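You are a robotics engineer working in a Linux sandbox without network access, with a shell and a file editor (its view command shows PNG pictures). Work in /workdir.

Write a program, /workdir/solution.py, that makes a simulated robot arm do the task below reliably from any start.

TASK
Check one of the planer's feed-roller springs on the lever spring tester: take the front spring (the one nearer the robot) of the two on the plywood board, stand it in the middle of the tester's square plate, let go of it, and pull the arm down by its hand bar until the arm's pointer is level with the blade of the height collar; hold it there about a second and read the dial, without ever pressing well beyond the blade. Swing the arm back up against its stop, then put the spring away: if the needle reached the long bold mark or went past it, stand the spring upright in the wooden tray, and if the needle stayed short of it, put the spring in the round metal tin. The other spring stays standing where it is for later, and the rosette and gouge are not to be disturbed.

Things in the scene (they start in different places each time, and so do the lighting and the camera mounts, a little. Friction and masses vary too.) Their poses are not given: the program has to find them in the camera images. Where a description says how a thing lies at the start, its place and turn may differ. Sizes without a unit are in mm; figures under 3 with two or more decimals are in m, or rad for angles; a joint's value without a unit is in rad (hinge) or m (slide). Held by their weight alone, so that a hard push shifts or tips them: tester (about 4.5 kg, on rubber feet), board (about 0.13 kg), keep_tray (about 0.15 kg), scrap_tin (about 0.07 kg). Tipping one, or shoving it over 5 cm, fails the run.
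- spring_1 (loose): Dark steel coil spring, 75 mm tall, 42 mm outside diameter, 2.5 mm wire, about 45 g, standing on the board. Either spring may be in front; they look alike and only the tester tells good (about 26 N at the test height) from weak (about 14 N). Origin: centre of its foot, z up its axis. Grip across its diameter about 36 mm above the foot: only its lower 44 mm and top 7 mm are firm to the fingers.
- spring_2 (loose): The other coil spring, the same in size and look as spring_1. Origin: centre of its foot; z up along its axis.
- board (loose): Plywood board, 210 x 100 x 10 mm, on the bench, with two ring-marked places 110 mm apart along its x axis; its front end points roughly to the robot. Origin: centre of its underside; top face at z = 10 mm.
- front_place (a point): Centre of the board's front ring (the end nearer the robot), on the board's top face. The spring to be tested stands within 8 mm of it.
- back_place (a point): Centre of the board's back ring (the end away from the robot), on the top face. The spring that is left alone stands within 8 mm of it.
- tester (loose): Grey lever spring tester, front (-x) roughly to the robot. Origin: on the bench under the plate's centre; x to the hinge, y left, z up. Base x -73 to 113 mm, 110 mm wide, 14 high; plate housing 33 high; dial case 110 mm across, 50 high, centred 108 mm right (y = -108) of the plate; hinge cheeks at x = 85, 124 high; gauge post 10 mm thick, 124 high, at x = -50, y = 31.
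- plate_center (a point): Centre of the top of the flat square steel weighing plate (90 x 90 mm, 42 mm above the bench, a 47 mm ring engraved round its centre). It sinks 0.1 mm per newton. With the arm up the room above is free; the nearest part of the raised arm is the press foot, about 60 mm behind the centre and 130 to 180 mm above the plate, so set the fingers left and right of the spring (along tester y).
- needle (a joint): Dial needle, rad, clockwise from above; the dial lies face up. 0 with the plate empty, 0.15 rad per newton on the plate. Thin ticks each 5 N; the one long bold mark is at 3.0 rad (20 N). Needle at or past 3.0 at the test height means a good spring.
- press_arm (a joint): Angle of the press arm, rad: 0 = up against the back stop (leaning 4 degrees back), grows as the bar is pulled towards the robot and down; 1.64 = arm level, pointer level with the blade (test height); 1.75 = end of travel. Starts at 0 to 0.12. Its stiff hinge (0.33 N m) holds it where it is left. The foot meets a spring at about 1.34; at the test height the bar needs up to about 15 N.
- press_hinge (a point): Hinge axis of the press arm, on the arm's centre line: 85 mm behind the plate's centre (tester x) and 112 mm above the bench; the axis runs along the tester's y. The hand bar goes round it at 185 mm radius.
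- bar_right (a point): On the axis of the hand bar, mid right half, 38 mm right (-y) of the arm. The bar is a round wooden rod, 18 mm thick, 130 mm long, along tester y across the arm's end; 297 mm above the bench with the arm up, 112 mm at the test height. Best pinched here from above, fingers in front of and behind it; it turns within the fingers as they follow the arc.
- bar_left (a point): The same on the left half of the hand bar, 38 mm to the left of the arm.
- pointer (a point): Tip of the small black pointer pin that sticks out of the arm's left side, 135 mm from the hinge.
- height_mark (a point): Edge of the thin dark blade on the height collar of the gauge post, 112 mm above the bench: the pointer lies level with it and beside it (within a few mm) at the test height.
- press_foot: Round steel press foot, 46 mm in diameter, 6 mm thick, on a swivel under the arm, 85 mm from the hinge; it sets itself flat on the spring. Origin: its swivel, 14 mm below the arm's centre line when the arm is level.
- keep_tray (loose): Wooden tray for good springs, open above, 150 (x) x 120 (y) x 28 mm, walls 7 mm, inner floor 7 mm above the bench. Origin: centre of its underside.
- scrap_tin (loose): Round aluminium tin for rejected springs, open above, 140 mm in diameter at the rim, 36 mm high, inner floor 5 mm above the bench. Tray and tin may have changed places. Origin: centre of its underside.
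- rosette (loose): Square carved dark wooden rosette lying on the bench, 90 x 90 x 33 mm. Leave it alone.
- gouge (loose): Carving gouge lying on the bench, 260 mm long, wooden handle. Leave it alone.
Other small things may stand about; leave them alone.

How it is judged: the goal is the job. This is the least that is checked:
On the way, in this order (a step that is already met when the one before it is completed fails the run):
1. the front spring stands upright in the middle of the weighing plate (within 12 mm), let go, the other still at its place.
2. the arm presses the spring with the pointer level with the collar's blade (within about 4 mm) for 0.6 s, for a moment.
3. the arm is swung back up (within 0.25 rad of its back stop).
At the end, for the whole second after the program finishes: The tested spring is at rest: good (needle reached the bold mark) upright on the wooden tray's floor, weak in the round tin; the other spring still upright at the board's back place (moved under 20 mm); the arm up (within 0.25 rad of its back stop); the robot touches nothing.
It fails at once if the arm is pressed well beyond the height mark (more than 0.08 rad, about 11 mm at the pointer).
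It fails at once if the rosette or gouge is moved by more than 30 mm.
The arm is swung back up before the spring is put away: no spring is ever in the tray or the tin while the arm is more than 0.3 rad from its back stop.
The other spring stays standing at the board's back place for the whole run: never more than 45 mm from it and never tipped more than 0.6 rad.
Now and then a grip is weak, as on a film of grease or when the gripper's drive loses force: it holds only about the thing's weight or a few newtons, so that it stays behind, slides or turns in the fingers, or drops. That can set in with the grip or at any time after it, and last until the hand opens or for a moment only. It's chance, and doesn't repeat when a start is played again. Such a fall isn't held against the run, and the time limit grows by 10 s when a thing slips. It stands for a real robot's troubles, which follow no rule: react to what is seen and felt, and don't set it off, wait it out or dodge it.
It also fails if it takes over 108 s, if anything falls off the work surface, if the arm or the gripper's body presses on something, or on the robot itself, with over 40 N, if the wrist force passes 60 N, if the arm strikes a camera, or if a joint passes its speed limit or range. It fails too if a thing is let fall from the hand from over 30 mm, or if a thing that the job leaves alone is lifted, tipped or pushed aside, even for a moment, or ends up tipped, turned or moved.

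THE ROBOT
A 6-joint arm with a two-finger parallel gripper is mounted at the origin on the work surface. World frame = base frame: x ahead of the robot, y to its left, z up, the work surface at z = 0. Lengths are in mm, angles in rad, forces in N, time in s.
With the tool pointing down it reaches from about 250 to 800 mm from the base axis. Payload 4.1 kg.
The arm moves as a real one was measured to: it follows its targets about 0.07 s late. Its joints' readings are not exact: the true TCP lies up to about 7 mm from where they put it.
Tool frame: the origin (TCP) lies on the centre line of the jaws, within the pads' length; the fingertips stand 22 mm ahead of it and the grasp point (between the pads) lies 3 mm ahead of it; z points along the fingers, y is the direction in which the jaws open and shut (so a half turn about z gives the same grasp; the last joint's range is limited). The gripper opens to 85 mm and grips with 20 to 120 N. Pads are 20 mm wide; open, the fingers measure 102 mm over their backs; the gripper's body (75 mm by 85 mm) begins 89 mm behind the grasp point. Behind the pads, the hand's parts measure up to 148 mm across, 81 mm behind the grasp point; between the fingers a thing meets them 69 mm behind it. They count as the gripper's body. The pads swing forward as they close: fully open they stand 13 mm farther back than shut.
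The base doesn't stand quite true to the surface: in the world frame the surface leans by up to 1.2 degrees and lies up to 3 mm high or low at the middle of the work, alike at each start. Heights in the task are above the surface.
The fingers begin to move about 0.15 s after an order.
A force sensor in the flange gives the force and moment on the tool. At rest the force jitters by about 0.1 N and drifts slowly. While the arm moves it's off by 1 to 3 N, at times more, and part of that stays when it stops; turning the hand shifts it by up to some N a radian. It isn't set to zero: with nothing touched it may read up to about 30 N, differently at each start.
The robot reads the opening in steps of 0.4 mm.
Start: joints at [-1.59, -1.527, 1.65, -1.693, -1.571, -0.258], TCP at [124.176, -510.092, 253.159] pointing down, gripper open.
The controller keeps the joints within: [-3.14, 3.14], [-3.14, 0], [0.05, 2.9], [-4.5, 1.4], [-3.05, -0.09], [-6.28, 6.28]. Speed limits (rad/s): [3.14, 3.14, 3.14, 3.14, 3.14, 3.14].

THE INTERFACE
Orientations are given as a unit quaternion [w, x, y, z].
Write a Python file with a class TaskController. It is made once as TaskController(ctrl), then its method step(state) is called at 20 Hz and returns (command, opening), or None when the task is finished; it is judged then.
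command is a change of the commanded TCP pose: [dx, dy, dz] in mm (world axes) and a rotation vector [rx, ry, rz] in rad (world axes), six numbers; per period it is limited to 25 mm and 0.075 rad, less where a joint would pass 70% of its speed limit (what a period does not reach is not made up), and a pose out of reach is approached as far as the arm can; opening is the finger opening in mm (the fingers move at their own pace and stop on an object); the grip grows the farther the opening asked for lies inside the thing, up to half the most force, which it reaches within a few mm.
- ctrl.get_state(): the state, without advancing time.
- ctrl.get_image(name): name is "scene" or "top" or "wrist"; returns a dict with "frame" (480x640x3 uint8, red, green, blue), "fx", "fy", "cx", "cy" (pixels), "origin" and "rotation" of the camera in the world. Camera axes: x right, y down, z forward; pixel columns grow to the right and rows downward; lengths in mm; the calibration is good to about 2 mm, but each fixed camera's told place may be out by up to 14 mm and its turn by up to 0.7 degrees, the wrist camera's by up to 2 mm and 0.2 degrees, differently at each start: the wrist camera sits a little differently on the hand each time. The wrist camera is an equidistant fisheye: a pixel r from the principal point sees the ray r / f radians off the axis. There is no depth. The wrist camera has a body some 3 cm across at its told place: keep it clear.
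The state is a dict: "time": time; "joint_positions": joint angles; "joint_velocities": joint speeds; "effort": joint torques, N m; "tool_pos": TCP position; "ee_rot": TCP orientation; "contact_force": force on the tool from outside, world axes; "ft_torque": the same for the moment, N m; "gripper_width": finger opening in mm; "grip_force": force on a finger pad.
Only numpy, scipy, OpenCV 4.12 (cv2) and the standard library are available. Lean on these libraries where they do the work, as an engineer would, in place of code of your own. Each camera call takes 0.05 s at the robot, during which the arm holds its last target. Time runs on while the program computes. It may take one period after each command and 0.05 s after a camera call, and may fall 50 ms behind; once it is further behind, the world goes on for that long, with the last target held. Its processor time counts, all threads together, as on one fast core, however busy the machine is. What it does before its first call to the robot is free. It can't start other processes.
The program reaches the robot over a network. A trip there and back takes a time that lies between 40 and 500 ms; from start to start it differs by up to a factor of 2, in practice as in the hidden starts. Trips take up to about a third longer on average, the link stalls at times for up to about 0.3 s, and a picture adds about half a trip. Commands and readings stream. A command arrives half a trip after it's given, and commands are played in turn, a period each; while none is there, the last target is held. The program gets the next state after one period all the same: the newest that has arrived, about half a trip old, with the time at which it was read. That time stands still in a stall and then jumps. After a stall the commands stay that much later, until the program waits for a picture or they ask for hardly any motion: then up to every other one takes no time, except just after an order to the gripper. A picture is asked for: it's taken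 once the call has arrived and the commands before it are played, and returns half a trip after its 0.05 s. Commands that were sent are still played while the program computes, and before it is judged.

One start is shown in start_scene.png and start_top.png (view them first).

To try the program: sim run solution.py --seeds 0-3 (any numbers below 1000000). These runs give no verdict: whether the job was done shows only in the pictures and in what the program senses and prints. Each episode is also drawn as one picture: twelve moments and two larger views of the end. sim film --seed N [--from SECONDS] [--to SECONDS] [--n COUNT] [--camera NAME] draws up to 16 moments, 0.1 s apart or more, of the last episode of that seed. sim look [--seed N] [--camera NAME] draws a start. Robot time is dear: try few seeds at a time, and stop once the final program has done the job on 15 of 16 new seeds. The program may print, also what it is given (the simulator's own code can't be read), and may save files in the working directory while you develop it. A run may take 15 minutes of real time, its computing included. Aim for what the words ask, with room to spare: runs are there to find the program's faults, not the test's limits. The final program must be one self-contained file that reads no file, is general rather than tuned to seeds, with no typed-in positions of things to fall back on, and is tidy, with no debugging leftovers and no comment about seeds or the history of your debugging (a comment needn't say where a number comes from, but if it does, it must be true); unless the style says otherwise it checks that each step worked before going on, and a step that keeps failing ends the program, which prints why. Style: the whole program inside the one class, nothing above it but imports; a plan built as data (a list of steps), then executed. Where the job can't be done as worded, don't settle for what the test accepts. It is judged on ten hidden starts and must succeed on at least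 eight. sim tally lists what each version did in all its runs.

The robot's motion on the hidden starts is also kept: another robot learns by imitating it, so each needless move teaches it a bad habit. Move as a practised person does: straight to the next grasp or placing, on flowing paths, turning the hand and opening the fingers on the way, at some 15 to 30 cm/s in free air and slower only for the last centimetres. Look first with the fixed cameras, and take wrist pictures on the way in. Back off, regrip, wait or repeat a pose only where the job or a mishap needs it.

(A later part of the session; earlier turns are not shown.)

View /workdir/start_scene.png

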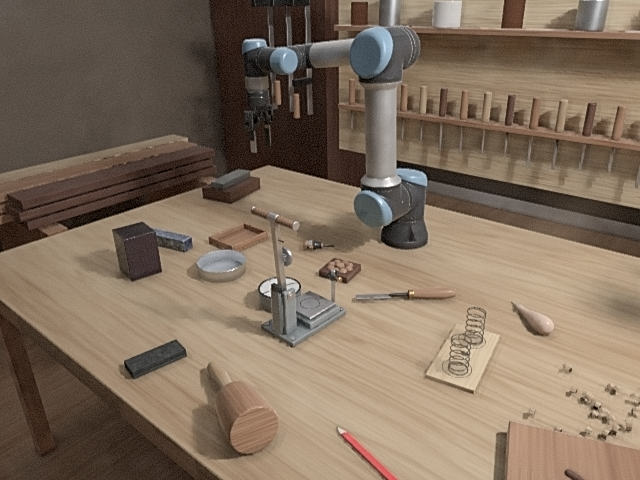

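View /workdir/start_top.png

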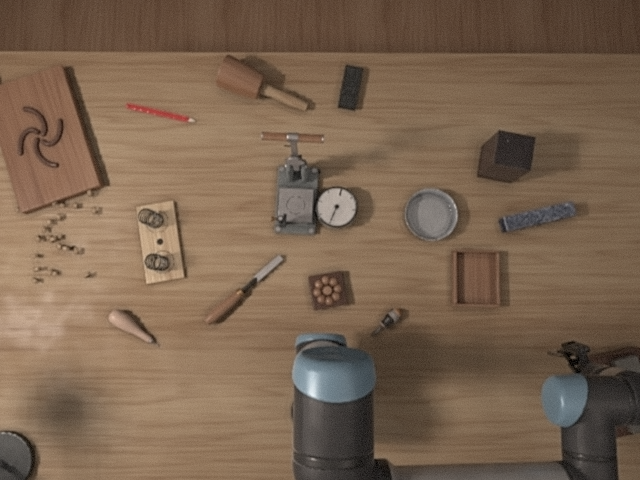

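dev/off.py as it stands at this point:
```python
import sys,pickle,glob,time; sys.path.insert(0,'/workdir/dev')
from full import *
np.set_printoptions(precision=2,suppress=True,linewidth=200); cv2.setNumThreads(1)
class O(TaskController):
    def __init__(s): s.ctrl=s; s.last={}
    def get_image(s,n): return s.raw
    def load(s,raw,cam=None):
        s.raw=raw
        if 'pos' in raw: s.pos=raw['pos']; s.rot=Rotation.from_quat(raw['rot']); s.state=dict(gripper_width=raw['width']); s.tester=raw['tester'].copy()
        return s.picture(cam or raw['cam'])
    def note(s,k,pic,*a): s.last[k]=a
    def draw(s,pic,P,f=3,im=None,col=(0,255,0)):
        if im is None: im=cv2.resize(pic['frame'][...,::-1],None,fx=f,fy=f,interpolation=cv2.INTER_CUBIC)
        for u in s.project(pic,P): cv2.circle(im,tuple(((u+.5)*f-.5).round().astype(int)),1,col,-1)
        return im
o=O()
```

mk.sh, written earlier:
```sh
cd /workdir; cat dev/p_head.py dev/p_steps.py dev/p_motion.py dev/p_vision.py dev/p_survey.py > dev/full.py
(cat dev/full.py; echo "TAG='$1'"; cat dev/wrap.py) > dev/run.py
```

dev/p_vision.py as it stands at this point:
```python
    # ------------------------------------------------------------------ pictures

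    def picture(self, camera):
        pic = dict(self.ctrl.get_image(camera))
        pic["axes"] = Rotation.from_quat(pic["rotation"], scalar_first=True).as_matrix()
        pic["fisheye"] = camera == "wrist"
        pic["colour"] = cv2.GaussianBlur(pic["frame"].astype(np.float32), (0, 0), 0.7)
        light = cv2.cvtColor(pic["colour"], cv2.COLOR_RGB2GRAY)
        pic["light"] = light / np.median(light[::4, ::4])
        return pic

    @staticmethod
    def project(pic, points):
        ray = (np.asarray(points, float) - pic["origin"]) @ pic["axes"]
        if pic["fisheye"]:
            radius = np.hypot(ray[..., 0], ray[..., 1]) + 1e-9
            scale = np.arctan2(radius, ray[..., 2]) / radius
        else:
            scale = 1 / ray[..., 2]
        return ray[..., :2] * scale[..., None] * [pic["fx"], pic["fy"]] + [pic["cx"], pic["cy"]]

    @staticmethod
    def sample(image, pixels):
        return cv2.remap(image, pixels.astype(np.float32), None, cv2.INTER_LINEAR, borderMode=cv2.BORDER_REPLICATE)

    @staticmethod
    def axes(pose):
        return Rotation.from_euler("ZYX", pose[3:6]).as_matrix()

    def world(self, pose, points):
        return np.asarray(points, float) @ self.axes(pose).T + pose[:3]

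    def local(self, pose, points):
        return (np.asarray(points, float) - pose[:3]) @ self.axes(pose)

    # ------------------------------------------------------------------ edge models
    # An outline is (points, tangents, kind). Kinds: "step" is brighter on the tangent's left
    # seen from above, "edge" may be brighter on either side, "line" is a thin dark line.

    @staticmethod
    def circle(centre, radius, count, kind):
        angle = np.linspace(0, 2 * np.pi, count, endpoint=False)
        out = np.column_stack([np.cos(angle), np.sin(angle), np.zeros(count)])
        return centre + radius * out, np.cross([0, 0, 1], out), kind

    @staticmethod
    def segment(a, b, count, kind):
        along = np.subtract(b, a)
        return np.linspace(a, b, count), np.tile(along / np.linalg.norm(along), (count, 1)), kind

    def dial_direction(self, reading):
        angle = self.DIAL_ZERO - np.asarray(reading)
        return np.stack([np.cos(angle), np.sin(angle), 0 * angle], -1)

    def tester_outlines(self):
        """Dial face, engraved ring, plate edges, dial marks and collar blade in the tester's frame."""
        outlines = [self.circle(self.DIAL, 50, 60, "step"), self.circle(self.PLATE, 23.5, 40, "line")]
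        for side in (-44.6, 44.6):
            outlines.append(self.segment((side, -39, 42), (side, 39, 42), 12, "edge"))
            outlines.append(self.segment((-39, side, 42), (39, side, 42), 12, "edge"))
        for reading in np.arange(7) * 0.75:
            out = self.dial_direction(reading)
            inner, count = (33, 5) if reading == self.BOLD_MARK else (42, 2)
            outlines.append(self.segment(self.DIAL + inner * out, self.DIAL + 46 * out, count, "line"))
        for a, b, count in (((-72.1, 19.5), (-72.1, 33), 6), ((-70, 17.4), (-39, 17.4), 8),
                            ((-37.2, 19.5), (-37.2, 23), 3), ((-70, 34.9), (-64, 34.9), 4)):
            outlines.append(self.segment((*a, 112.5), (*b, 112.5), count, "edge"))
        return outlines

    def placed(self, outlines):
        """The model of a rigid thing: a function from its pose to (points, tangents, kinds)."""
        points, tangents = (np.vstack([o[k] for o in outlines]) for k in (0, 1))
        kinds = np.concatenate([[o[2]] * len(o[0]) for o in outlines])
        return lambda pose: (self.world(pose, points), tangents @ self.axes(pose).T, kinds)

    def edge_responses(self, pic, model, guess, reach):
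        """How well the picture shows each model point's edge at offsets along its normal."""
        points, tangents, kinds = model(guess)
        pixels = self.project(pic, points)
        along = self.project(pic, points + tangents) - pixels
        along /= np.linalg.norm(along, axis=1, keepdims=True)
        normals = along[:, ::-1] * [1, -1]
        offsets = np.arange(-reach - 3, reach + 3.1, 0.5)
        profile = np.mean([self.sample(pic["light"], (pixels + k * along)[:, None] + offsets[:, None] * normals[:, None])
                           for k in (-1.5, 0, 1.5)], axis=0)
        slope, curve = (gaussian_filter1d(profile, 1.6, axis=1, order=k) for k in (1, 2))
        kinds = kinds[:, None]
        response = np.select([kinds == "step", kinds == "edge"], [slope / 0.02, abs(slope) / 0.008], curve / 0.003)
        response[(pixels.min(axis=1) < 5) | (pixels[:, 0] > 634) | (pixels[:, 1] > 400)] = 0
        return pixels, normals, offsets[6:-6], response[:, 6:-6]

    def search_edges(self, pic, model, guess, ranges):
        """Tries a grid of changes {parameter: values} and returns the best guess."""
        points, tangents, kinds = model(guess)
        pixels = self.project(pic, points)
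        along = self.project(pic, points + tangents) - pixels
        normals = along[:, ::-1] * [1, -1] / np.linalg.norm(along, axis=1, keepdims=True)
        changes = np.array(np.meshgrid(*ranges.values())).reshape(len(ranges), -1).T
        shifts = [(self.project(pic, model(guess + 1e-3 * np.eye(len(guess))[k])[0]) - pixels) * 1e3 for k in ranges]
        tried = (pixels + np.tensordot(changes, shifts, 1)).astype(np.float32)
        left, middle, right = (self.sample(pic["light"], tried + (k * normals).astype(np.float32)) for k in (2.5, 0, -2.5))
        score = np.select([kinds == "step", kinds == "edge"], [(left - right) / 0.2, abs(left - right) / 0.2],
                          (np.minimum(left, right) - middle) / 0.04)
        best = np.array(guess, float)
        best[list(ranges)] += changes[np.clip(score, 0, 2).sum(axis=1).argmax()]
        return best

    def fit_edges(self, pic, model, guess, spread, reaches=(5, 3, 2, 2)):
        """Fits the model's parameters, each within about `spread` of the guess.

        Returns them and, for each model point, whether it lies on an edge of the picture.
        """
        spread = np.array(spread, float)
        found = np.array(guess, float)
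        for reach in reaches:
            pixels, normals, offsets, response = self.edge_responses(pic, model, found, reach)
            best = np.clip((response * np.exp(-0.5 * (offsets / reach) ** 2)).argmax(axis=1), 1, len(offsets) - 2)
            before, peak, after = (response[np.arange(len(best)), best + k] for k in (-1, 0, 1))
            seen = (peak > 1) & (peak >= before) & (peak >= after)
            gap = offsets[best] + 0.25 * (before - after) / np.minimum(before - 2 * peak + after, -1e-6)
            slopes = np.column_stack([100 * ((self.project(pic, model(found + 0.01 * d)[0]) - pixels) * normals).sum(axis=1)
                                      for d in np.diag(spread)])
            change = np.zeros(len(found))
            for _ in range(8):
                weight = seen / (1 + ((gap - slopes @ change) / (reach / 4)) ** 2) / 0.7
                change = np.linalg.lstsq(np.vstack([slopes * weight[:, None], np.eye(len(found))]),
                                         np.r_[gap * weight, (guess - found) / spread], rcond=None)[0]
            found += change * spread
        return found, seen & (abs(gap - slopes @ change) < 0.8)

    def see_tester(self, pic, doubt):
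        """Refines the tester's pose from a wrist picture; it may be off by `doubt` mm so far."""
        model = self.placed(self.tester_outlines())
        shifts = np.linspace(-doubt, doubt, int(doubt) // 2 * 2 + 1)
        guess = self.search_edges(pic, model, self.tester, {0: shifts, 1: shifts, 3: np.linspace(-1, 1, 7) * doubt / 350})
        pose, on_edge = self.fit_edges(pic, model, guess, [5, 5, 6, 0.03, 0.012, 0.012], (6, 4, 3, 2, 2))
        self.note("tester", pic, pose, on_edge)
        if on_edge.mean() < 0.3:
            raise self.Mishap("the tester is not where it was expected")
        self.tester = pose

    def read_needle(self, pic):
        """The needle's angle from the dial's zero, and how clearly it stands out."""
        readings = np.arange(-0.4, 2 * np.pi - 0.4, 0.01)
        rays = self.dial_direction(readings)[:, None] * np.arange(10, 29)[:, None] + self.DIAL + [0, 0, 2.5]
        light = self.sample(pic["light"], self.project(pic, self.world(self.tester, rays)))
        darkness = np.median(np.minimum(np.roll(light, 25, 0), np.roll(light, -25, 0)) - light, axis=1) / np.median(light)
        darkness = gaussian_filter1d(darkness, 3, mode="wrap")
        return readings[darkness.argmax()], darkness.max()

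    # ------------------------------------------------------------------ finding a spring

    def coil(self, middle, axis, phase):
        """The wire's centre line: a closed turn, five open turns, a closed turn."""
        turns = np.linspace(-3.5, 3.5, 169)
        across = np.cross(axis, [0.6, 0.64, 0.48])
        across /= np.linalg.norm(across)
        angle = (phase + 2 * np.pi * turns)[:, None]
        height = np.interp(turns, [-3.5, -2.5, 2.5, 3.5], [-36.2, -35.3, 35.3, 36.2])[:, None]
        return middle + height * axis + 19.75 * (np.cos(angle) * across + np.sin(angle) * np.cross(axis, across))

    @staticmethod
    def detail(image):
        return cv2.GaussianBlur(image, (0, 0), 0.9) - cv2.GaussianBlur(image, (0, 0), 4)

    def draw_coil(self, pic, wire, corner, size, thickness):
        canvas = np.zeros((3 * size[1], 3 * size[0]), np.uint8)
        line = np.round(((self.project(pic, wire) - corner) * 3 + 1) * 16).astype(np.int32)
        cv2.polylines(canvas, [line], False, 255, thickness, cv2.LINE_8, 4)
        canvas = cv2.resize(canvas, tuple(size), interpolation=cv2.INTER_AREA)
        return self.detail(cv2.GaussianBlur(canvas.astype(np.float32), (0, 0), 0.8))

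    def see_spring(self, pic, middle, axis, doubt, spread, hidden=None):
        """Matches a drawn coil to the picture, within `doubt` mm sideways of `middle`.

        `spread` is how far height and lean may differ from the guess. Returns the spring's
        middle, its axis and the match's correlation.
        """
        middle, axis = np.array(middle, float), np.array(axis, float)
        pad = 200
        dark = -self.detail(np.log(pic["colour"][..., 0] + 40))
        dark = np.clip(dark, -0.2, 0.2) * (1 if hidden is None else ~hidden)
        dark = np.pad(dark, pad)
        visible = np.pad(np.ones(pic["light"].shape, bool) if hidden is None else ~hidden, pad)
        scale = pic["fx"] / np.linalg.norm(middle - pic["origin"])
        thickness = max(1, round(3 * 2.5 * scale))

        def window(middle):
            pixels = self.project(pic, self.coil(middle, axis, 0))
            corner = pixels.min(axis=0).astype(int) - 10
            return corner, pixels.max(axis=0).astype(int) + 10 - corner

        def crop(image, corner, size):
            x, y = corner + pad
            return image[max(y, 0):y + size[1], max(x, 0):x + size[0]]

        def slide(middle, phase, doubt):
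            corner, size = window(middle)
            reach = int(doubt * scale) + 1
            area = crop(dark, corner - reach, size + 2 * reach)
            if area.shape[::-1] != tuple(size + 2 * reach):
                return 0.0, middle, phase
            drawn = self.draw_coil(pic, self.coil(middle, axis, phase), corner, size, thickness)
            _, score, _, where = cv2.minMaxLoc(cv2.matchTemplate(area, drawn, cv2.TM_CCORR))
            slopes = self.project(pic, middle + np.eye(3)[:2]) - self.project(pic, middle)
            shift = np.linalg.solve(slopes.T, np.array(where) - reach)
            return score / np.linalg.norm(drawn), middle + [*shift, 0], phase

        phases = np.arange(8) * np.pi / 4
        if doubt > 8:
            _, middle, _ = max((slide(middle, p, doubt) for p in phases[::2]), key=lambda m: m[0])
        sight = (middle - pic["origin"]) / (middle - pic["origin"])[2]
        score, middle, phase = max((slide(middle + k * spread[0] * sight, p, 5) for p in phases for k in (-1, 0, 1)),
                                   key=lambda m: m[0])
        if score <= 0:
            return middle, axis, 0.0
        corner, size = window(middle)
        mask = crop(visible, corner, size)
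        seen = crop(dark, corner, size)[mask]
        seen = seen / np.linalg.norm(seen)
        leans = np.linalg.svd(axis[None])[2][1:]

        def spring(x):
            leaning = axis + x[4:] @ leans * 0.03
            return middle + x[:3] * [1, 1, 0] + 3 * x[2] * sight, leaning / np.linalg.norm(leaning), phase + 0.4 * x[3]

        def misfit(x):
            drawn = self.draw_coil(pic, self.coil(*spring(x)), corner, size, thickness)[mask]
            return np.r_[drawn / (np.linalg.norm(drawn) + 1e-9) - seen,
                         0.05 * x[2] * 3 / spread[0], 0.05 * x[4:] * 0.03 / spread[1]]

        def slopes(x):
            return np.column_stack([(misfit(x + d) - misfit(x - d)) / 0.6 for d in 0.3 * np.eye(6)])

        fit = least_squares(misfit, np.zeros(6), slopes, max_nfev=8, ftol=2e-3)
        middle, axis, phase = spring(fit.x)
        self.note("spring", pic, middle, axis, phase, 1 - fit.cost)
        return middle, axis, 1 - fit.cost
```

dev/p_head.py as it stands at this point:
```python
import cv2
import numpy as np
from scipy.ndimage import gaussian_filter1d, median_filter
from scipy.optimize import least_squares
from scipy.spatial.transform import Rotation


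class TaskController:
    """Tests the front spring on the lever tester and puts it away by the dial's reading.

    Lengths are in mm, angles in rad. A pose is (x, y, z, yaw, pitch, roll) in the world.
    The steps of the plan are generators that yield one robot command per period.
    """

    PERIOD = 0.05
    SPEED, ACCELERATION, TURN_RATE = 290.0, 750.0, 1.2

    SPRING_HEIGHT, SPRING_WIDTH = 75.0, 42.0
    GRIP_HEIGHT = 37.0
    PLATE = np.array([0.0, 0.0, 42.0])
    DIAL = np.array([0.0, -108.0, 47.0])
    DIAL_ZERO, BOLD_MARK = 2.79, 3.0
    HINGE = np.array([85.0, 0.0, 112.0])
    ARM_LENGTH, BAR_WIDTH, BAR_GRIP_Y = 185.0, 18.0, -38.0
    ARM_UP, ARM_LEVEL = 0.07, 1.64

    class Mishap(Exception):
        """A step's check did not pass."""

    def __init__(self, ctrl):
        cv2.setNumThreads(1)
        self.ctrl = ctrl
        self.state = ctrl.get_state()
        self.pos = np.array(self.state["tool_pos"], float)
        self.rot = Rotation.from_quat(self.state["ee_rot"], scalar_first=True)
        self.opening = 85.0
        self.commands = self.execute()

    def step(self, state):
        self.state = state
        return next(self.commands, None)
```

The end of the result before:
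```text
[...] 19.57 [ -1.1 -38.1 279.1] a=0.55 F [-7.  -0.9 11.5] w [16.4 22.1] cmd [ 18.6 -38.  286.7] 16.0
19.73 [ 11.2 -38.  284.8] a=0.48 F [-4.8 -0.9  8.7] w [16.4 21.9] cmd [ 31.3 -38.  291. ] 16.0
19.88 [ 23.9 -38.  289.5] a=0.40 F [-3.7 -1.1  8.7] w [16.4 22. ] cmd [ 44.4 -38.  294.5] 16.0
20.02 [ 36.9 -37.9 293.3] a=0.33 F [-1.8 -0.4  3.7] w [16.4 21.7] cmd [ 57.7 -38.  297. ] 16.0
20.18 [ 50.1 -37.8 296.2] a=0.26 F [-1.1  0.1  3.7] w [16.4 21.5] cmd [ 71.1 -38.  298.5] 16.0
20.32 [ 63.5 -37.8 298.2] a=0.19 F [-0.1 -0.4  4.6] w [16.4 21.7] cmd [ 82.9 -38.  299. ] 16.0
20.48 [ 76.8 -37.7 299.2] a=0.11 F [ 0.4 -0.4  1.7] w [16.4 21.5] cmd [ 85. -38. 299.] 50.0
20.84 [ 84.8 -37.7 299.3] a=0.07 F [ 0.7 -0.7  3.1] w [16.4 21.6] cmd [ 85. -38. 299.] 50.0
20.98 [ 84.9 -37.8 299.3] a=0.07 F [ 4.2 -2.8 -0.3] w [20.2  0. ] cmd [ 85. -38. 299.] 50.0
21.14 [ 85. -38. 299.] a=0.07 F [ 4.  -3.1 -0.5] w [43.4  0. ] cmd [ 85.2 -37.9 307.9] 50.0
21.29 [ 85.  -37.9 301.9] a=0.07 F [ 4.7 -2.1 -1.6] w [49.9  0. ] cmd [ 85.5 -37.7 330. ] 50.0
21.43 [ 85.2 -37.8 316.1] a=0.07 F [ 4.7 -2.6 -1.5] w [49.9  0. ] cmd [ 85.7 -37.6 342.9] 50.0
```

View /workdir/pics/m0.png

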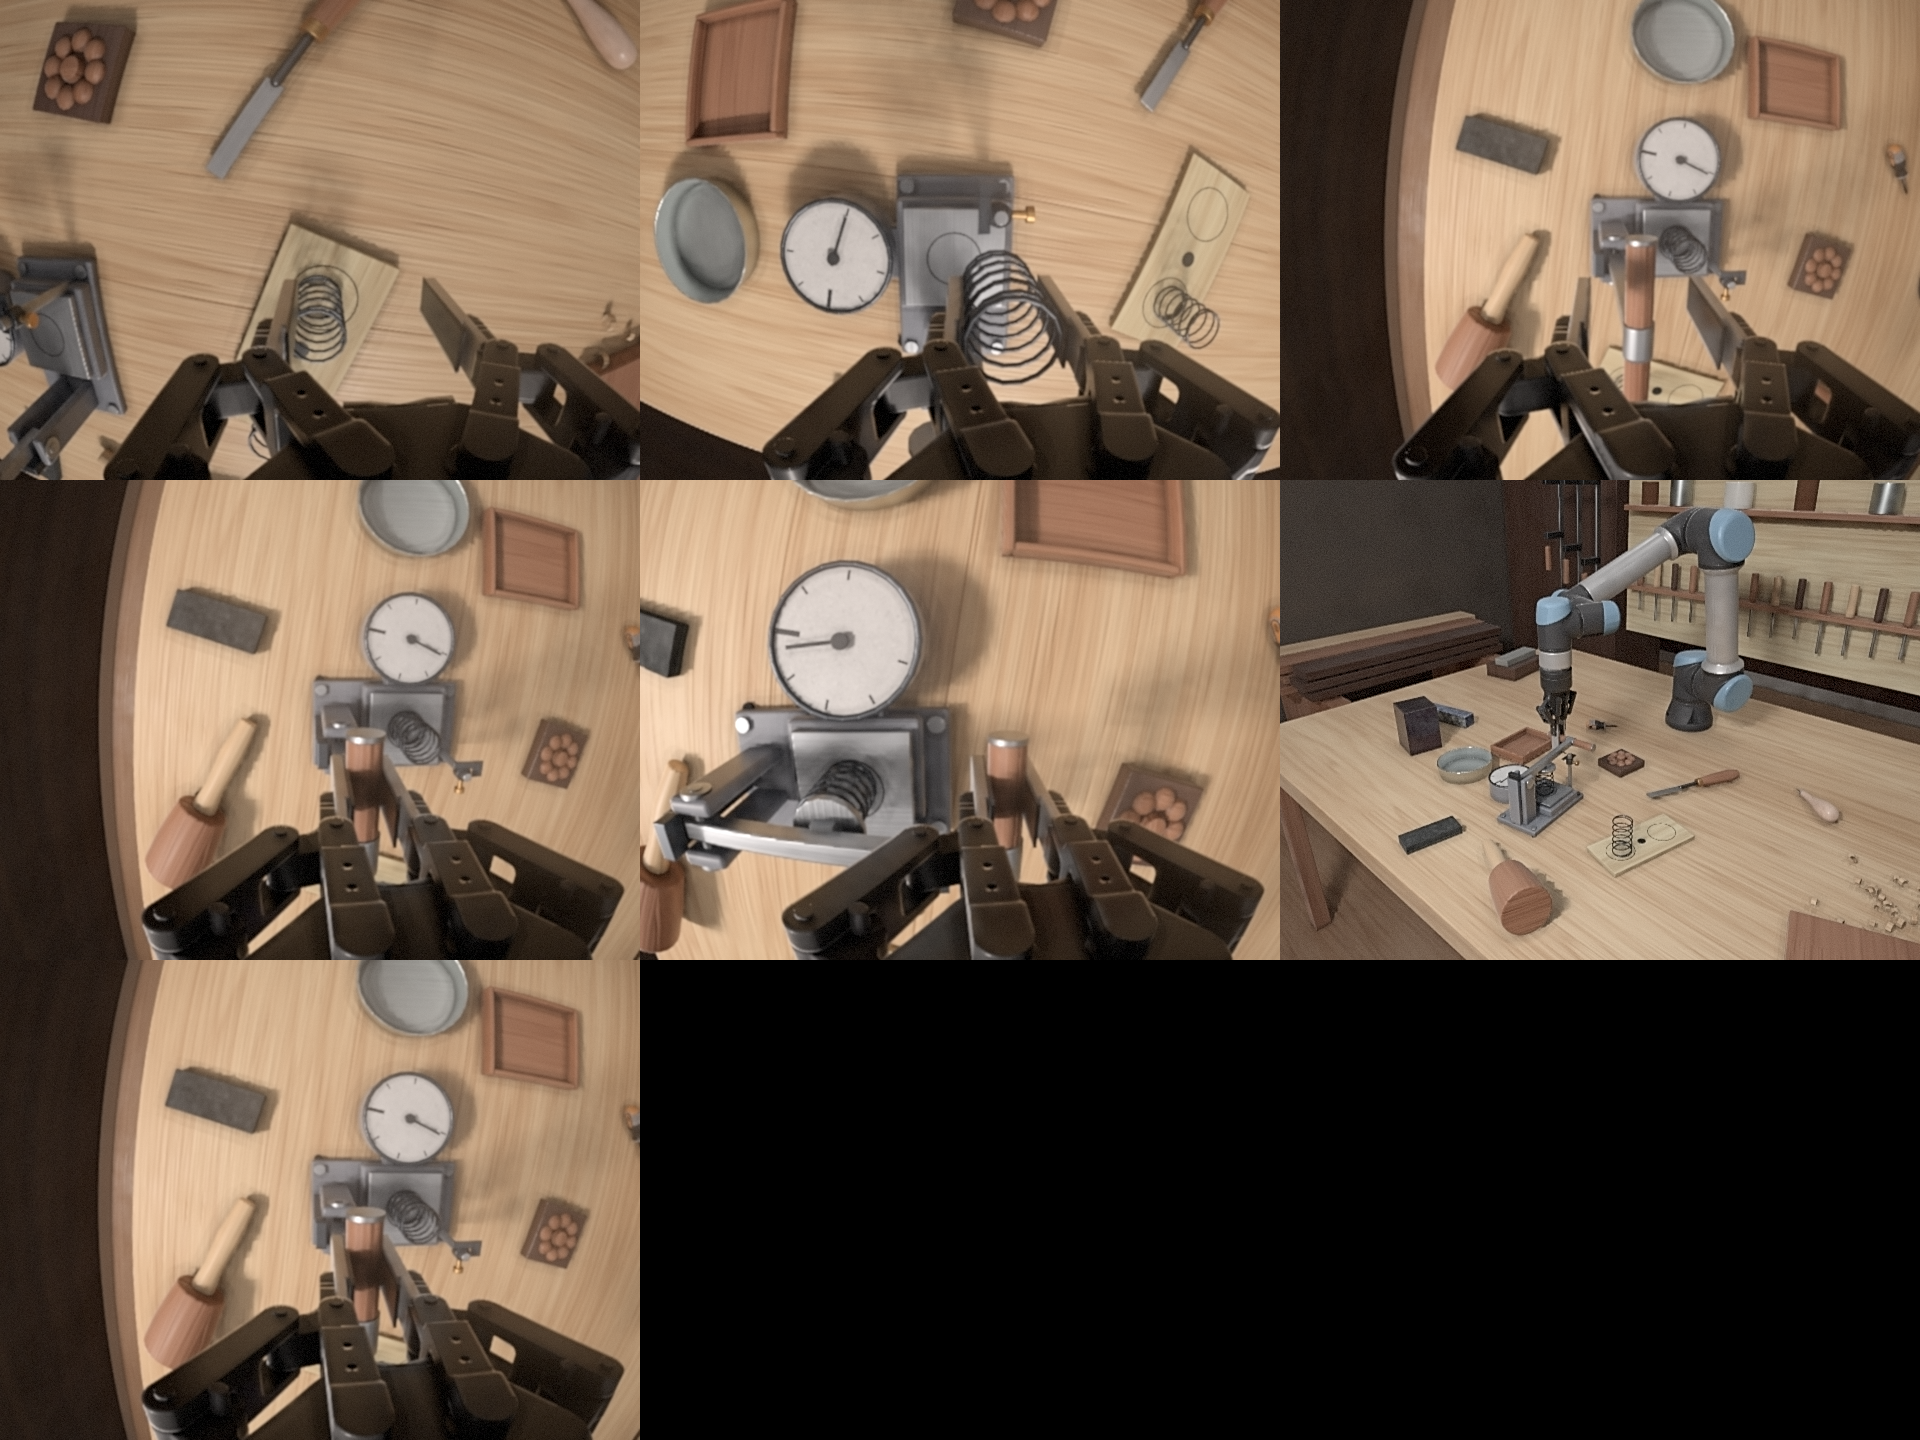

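```bash
cd /workdir; cat > dev/t2.py <<'E'
from off import *
L=pickle.load(open(glob.glob('data/r_a*')[0],'rb'))
p=o.load(L['pics'][5]); o.see_tester(p,6); print(o.tester, L['pics'][5]['tester'], o.last['tester'][1].mean())
im=o.draw(p,o.placed(o.tester_outlines())(o.tester)[0],4)
a=1.585; d=np.array([-np.sin(a-.07),0,np.cos(a-.07)]); n=np.array([d[2],0,-d[0]])
for y,h,c in ((-6,-8,(0,0,255)),(-6,8,(0,255,255)),(6,8,(255,0,0))):
    o.draw(p,o.world(o.tester,o.HINGE+np.arange(0,185,5)[:,None]*d+h*n+[0,y,0]),4,im,c)
t=np.arange(0,6.28,.3); o.draw(p,o.world(o.tester,o.HINGE+185*d+np.c_[9*np.cos(t),-65+0*t,9*np.sin(t)]),4,im)
s=L['pics'][6]['frame'][235:365,205:345,::-1]
cv2.imwrite('pics/z.png',np.vstack([im[800:1680,0:1680],np.hstack([cv2.resize(s,(840,780),interpolation=cv2.INTER_CUBIC),cv2.resize(L['pics'][3]['frame'][190:385,290:500,::-1],(840,780),interpolation=cv2.INTER_CUBIC)])]))
E
python3 dev/t2.py
```

View /workdir/pics/z.png

```text
[625.34   5.87   6.37   0.14  -0.01   0.01] [624.81   7.39   6.48   0.14  -0.02   0.01] 0.4731182795698925
```

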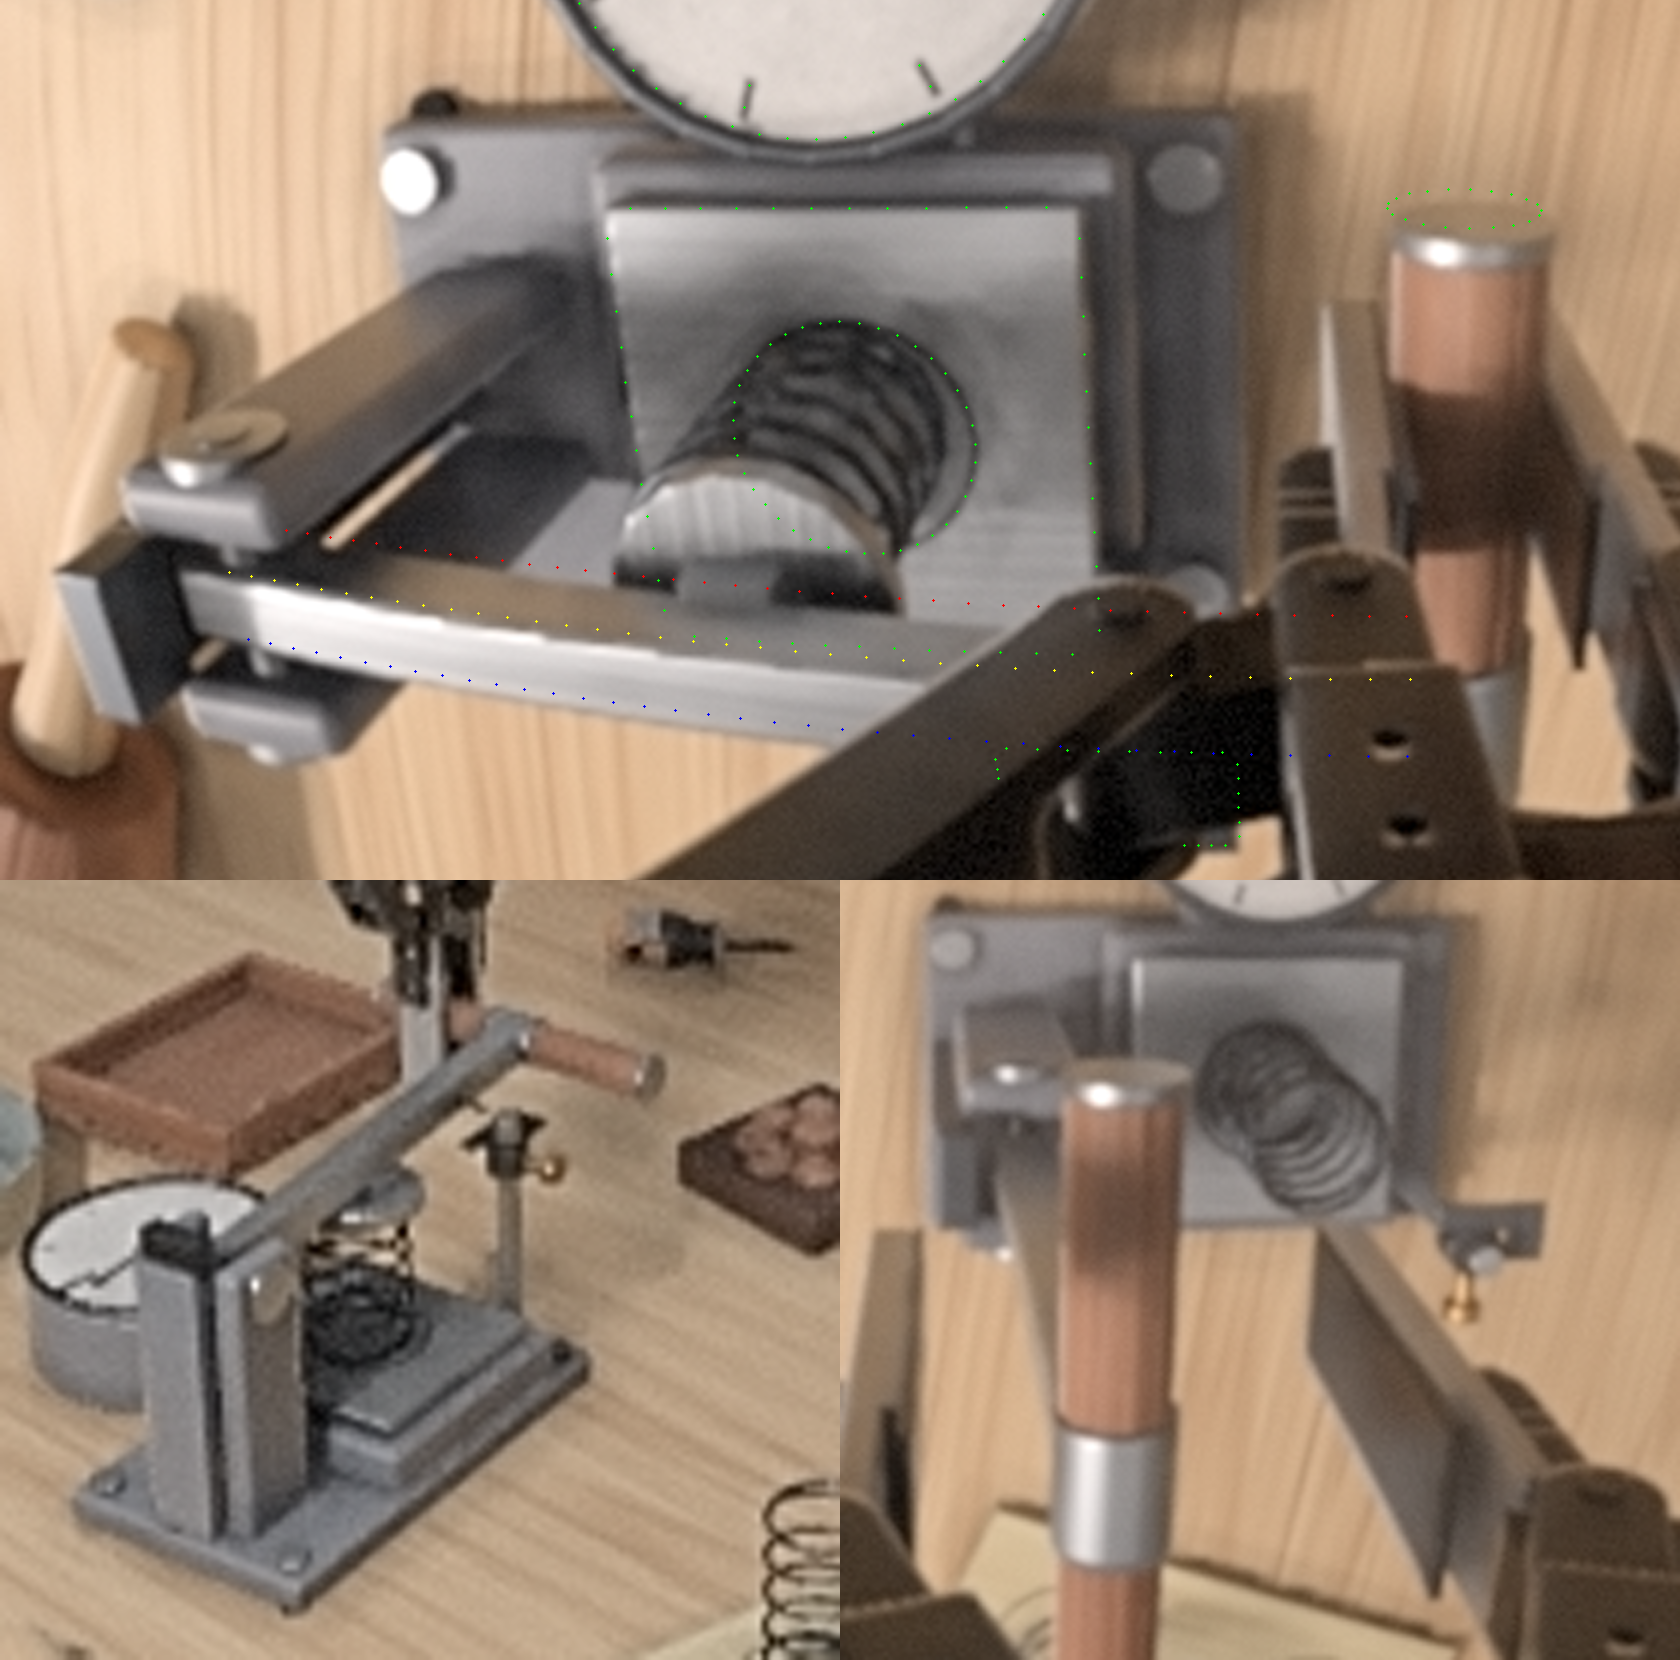

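```bash
cd /workdir; python3 - <<'E'
s=open('dev/p_vision.py').read()
s=s.replace('''        pic["light"] = light / np.median(light[::4, ::4])
''','''        pic["light"] = light / np.median(light[::4, ::4])
        pic["hidden"] = np.zeros(light.shape, bool)
        if pic["fisheye"]:
            # The gripper is the broad dark shape at the foot of a wrist picture.
            dark = (pic["light"] < 0.45).astype(np.uint8)
            dark[:340], dark[410:] = 0, 1
            pic["hidden"] = cv2.dilate(cv2.morphologyEx(dark, cv2.MORPH_OPEN, np.ones((15, 15))), np.ones((9, 9))) > 0
''')
s=s.replace("def tester_outlines(self):","def tester_outlines(self, sunk=0.0):")
s=s.replace('''in the tester's frame."""
        outlines = [self.circle(self.DIAL, 50, 60, "step"), self.circle(self.PLATE, 23.5, 40, "line")]''','''in the tester's frame."""
        top = self.PLATE[2] - sunk
        outlines = [self.circle(self.DIAL, 50, 60, "step"), self.circle([0, 0, top], 23.5, 40, "line")]''')
s=s.replace("(side, -39, 42), (side, 39, 42)","(side, -39, top), (side, 39, top)").replace("(-39, side, 42), (39, side, 42)","(-39, side, top), (39, side, top)")
a=s.index("    def placed("); b=s.index("    def edge_responses")
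s=s[:a]+'''    def arm_direction(self, angle):
        return np.array([-np.sin(angle - self.ARM_UP), 0, np.cos(angle - self.ARM_UP)])

    def arm_outlines(self, angle, eye):
        """Edges of the press arm's beam and hand bar in the tester's frame, as seen from `eye` on its right."""
        out, left = self.arm_direction(angle), np.array([0.0, 1.0, 0.0])
        upper = np.cross(left, out)
        corners = (-self.BEAM[1] * upper - self.BEAM[0] * left, self.BEAM[1] * upper - self.BEAM[0] * left,
                   self.BEAM[1] * upper + self.BEAM[0] * left)
        outlines = [self.segment(self.HINGE + 10 * out + c, self.HINGE + 165 * out + c, 32, "edge") for c in corners]
        bar = self.HINGE + self.ARM_LENGTH * out
        facing = (eye - bar) * [1, 0, 1]
        facing /= np.linalg.norm(facing)
        side = np.cross(left, facing)
        for offset in (-9 * side, 9 * side):
            outlines.append(self.segment(bar + offset - 61 * left, bar + offset - 14 * left, 12, "edge"))
        arc = np.linspace(-0.8, 0.8, 7)[:, None]
        for y in self.RINGS:
            outlines.append((bar + y * left + 9 * (np.cos(arc) * facing + np.sin(arc) * side),
                             np.cos(arc) * side - np.sin(arc) * facing, "edge"))
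        return outlines

    def placed(self, pose, outlines):
        """The outlines in the world: all their points, tangents and kinds."""
        points, tangents = (np.vstack([o[k] for o in outlines]) for k in (0, 1))
        kinds = np.concatenate([[o[2]] * len(o[0]) for o in outlines])
        return self.world(pose, points), tangents @ self.axes(pose).T, kinds

'''+s[b:]
s=s.replace('''        response[(pixels.min(axis=1) < 5) | (pixels[:, 0] > 634) | (pixels[:, 1] > 400)] = 0
''','''        column, row = np.clip(pixels, 0, [639, 479]).astype(int).T
        response[pic["hidden"][row, column] | (np.minimum(row, column) < 5) | (column > 634)] = 0
''')
s=s.replace('''        model = self.placed(self.tester_outlines())
''','''        outlines = self.tester_outlines()

        def model(pose):
            return self.placed(pose, outlines)

''')
s=s.replace("    def read_needle",'''    def see_arm(self, pic, angles, sunk=0.0):
        """Measures the press arm's angle, one of about `angles`, together with the tester's pose."""
        eye = self.local(self.tester, pic["origin"])
        fixed = self.tester_outlines(sunk)
        self.tester, _ = self.fit_edges(pic, lambda pose: self.placed(pose, fixed), self.tester,
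                                        [3, 3, 3, 0.008, 0.008, 0.008], (5, 3, 2))

        def arm(angle):
            return self.placed(self.tester, self.arm_outlines(angle, eye))

        def support(angle):
            return np.minimum(self.edge_responses(pic, arm, angle, 1)[3].max(axis=1), 3).sum()

        def model(x):
            return self.placed(x[:6], fixed + self.arm_outlines(x[6], eye))

        found, on_edge = self.fit_edges(pic, model, np.r_[self.tester, max(angles, key=support)],
                                        [2, 2, 2, 0.005, 0.005, 0.005, 0.03], (3, 2, 2))
        on_arm = on_edge[sum(len(o[0]) for o in fixed):]
        self.note("arm", pic, found, on_edge, on_arm)
        if on_arm.sum() < 18:
            raise self.Mishap("the press arm is not to be seen")
        self.tester, self.arm = found[:6], found[6]

    def read_needle''')
s=s.replace(", spread, hidden=None):",", spread):").replace(" * (1 if hidden is None else ~hidden)",' * ~pic["hidden"]').replace('np.ones(pic["light"].shape, bool) if hidden is None else ~hidden','~pic["hidden"]')
open('dev/p_vision.py','w').write(s)
s=open('dev/p_head.py').read()
s=s.replace("    ARM_UP, ARM","    BEAM = (6.0, 8.0)\n    RINGS = (-63.0, -9.0, 9.0)\n    ARM_UP, ARM")
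open('dev/p_head.py','w').write(s)
E
sh dev/mk.sh a; cat > dev/t2.py <<'E'
from off import *
L=pickle.load(open(glob.glob('data/r_a*')[0],'rb')); ims=[]
for i,angs,sunk in ((5,np.arange(1.3,1.72,.008),1.9),(3,np.arange(-.02,.2,.008),0),(4,np.arange(-.02,.2,.008),0)):
    p=o.load(L['pics'][i]);t=time.process_time(); o.see_arm(p,angs,sunk); print(o.last['arm'][0].round(3),o.last['arm'][2].sum(),time.process_time()-t)
    eye=o.local(o.tester,p['origin'])
    def m(x):
        o.BEAM=x[7:9]; o.RINGS=x[9:12]; return o.placed(x[:6],o.tester_outlines(sunk)+o.arm_outlines(x[6],eye))
    x,on=o.fit_edges(p,m,np.r_[o.tester,o.arm,6,8,-63,-9,9],[2,2,2,.005,.005,.005,.03,2,2,2,2,2],(6,5,4,3,2,2)); print(x.round(3),on[186:].sum())
    p['frame']=p['frame'].copy(); p['frame'][p['hidden']]+=np.uint8([0,0,40]); ims.append(o.draw(p,m(x)[0],4)); del o.BEAM,o.RINGS
cv2.imwrite('pics/z.png',np.vstack([ims[0][800:1680,0:1680],np.hstack([ims[1][800:1680,1100:1940],ims[2][800:1680,1100:1940]])]))
p=o.load(L['pics'][2]); print(o.see_spring(p,o.pos-[0,0,0],[0,0,1.],6,(8,.2)),o.pos)
E
python3 dev/t2.py
```

View /workdir/pics/z.png

```text
[625.83   6.17   7.76   0.14  -0.01   0.01   1.55] 54 0.05366333000000001
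[625.71   6.21   7.9    0.14  -0.01   0.01   1.55   6.28   7.75 -63.09 -11.     9.  ] 59
[624.93   7.34   6.67   0.14  -0.02   0.01   0.09] 49 0.03678753000000001
[624.93   7.4    6.72   0.14  -0.02   0.01   0.09   6.64   8.22 -62.39  -9.42   8.51] 62
[625.26   7.55   6.88   0.14  -0.02   0.01  -0.03] 32 0.03652250000000001
[625.48   7.61   7.3    0.14  -0.02   0.01  -0.03   6.5    7.48 -64.48  -7.99   9.55] 36
(array([601.47,  26.86, 194.27]), array([-0.01, -0.  ,  1.  ]), np.float64(0.7547939032799319)) [600.73  27.   195.02]
```

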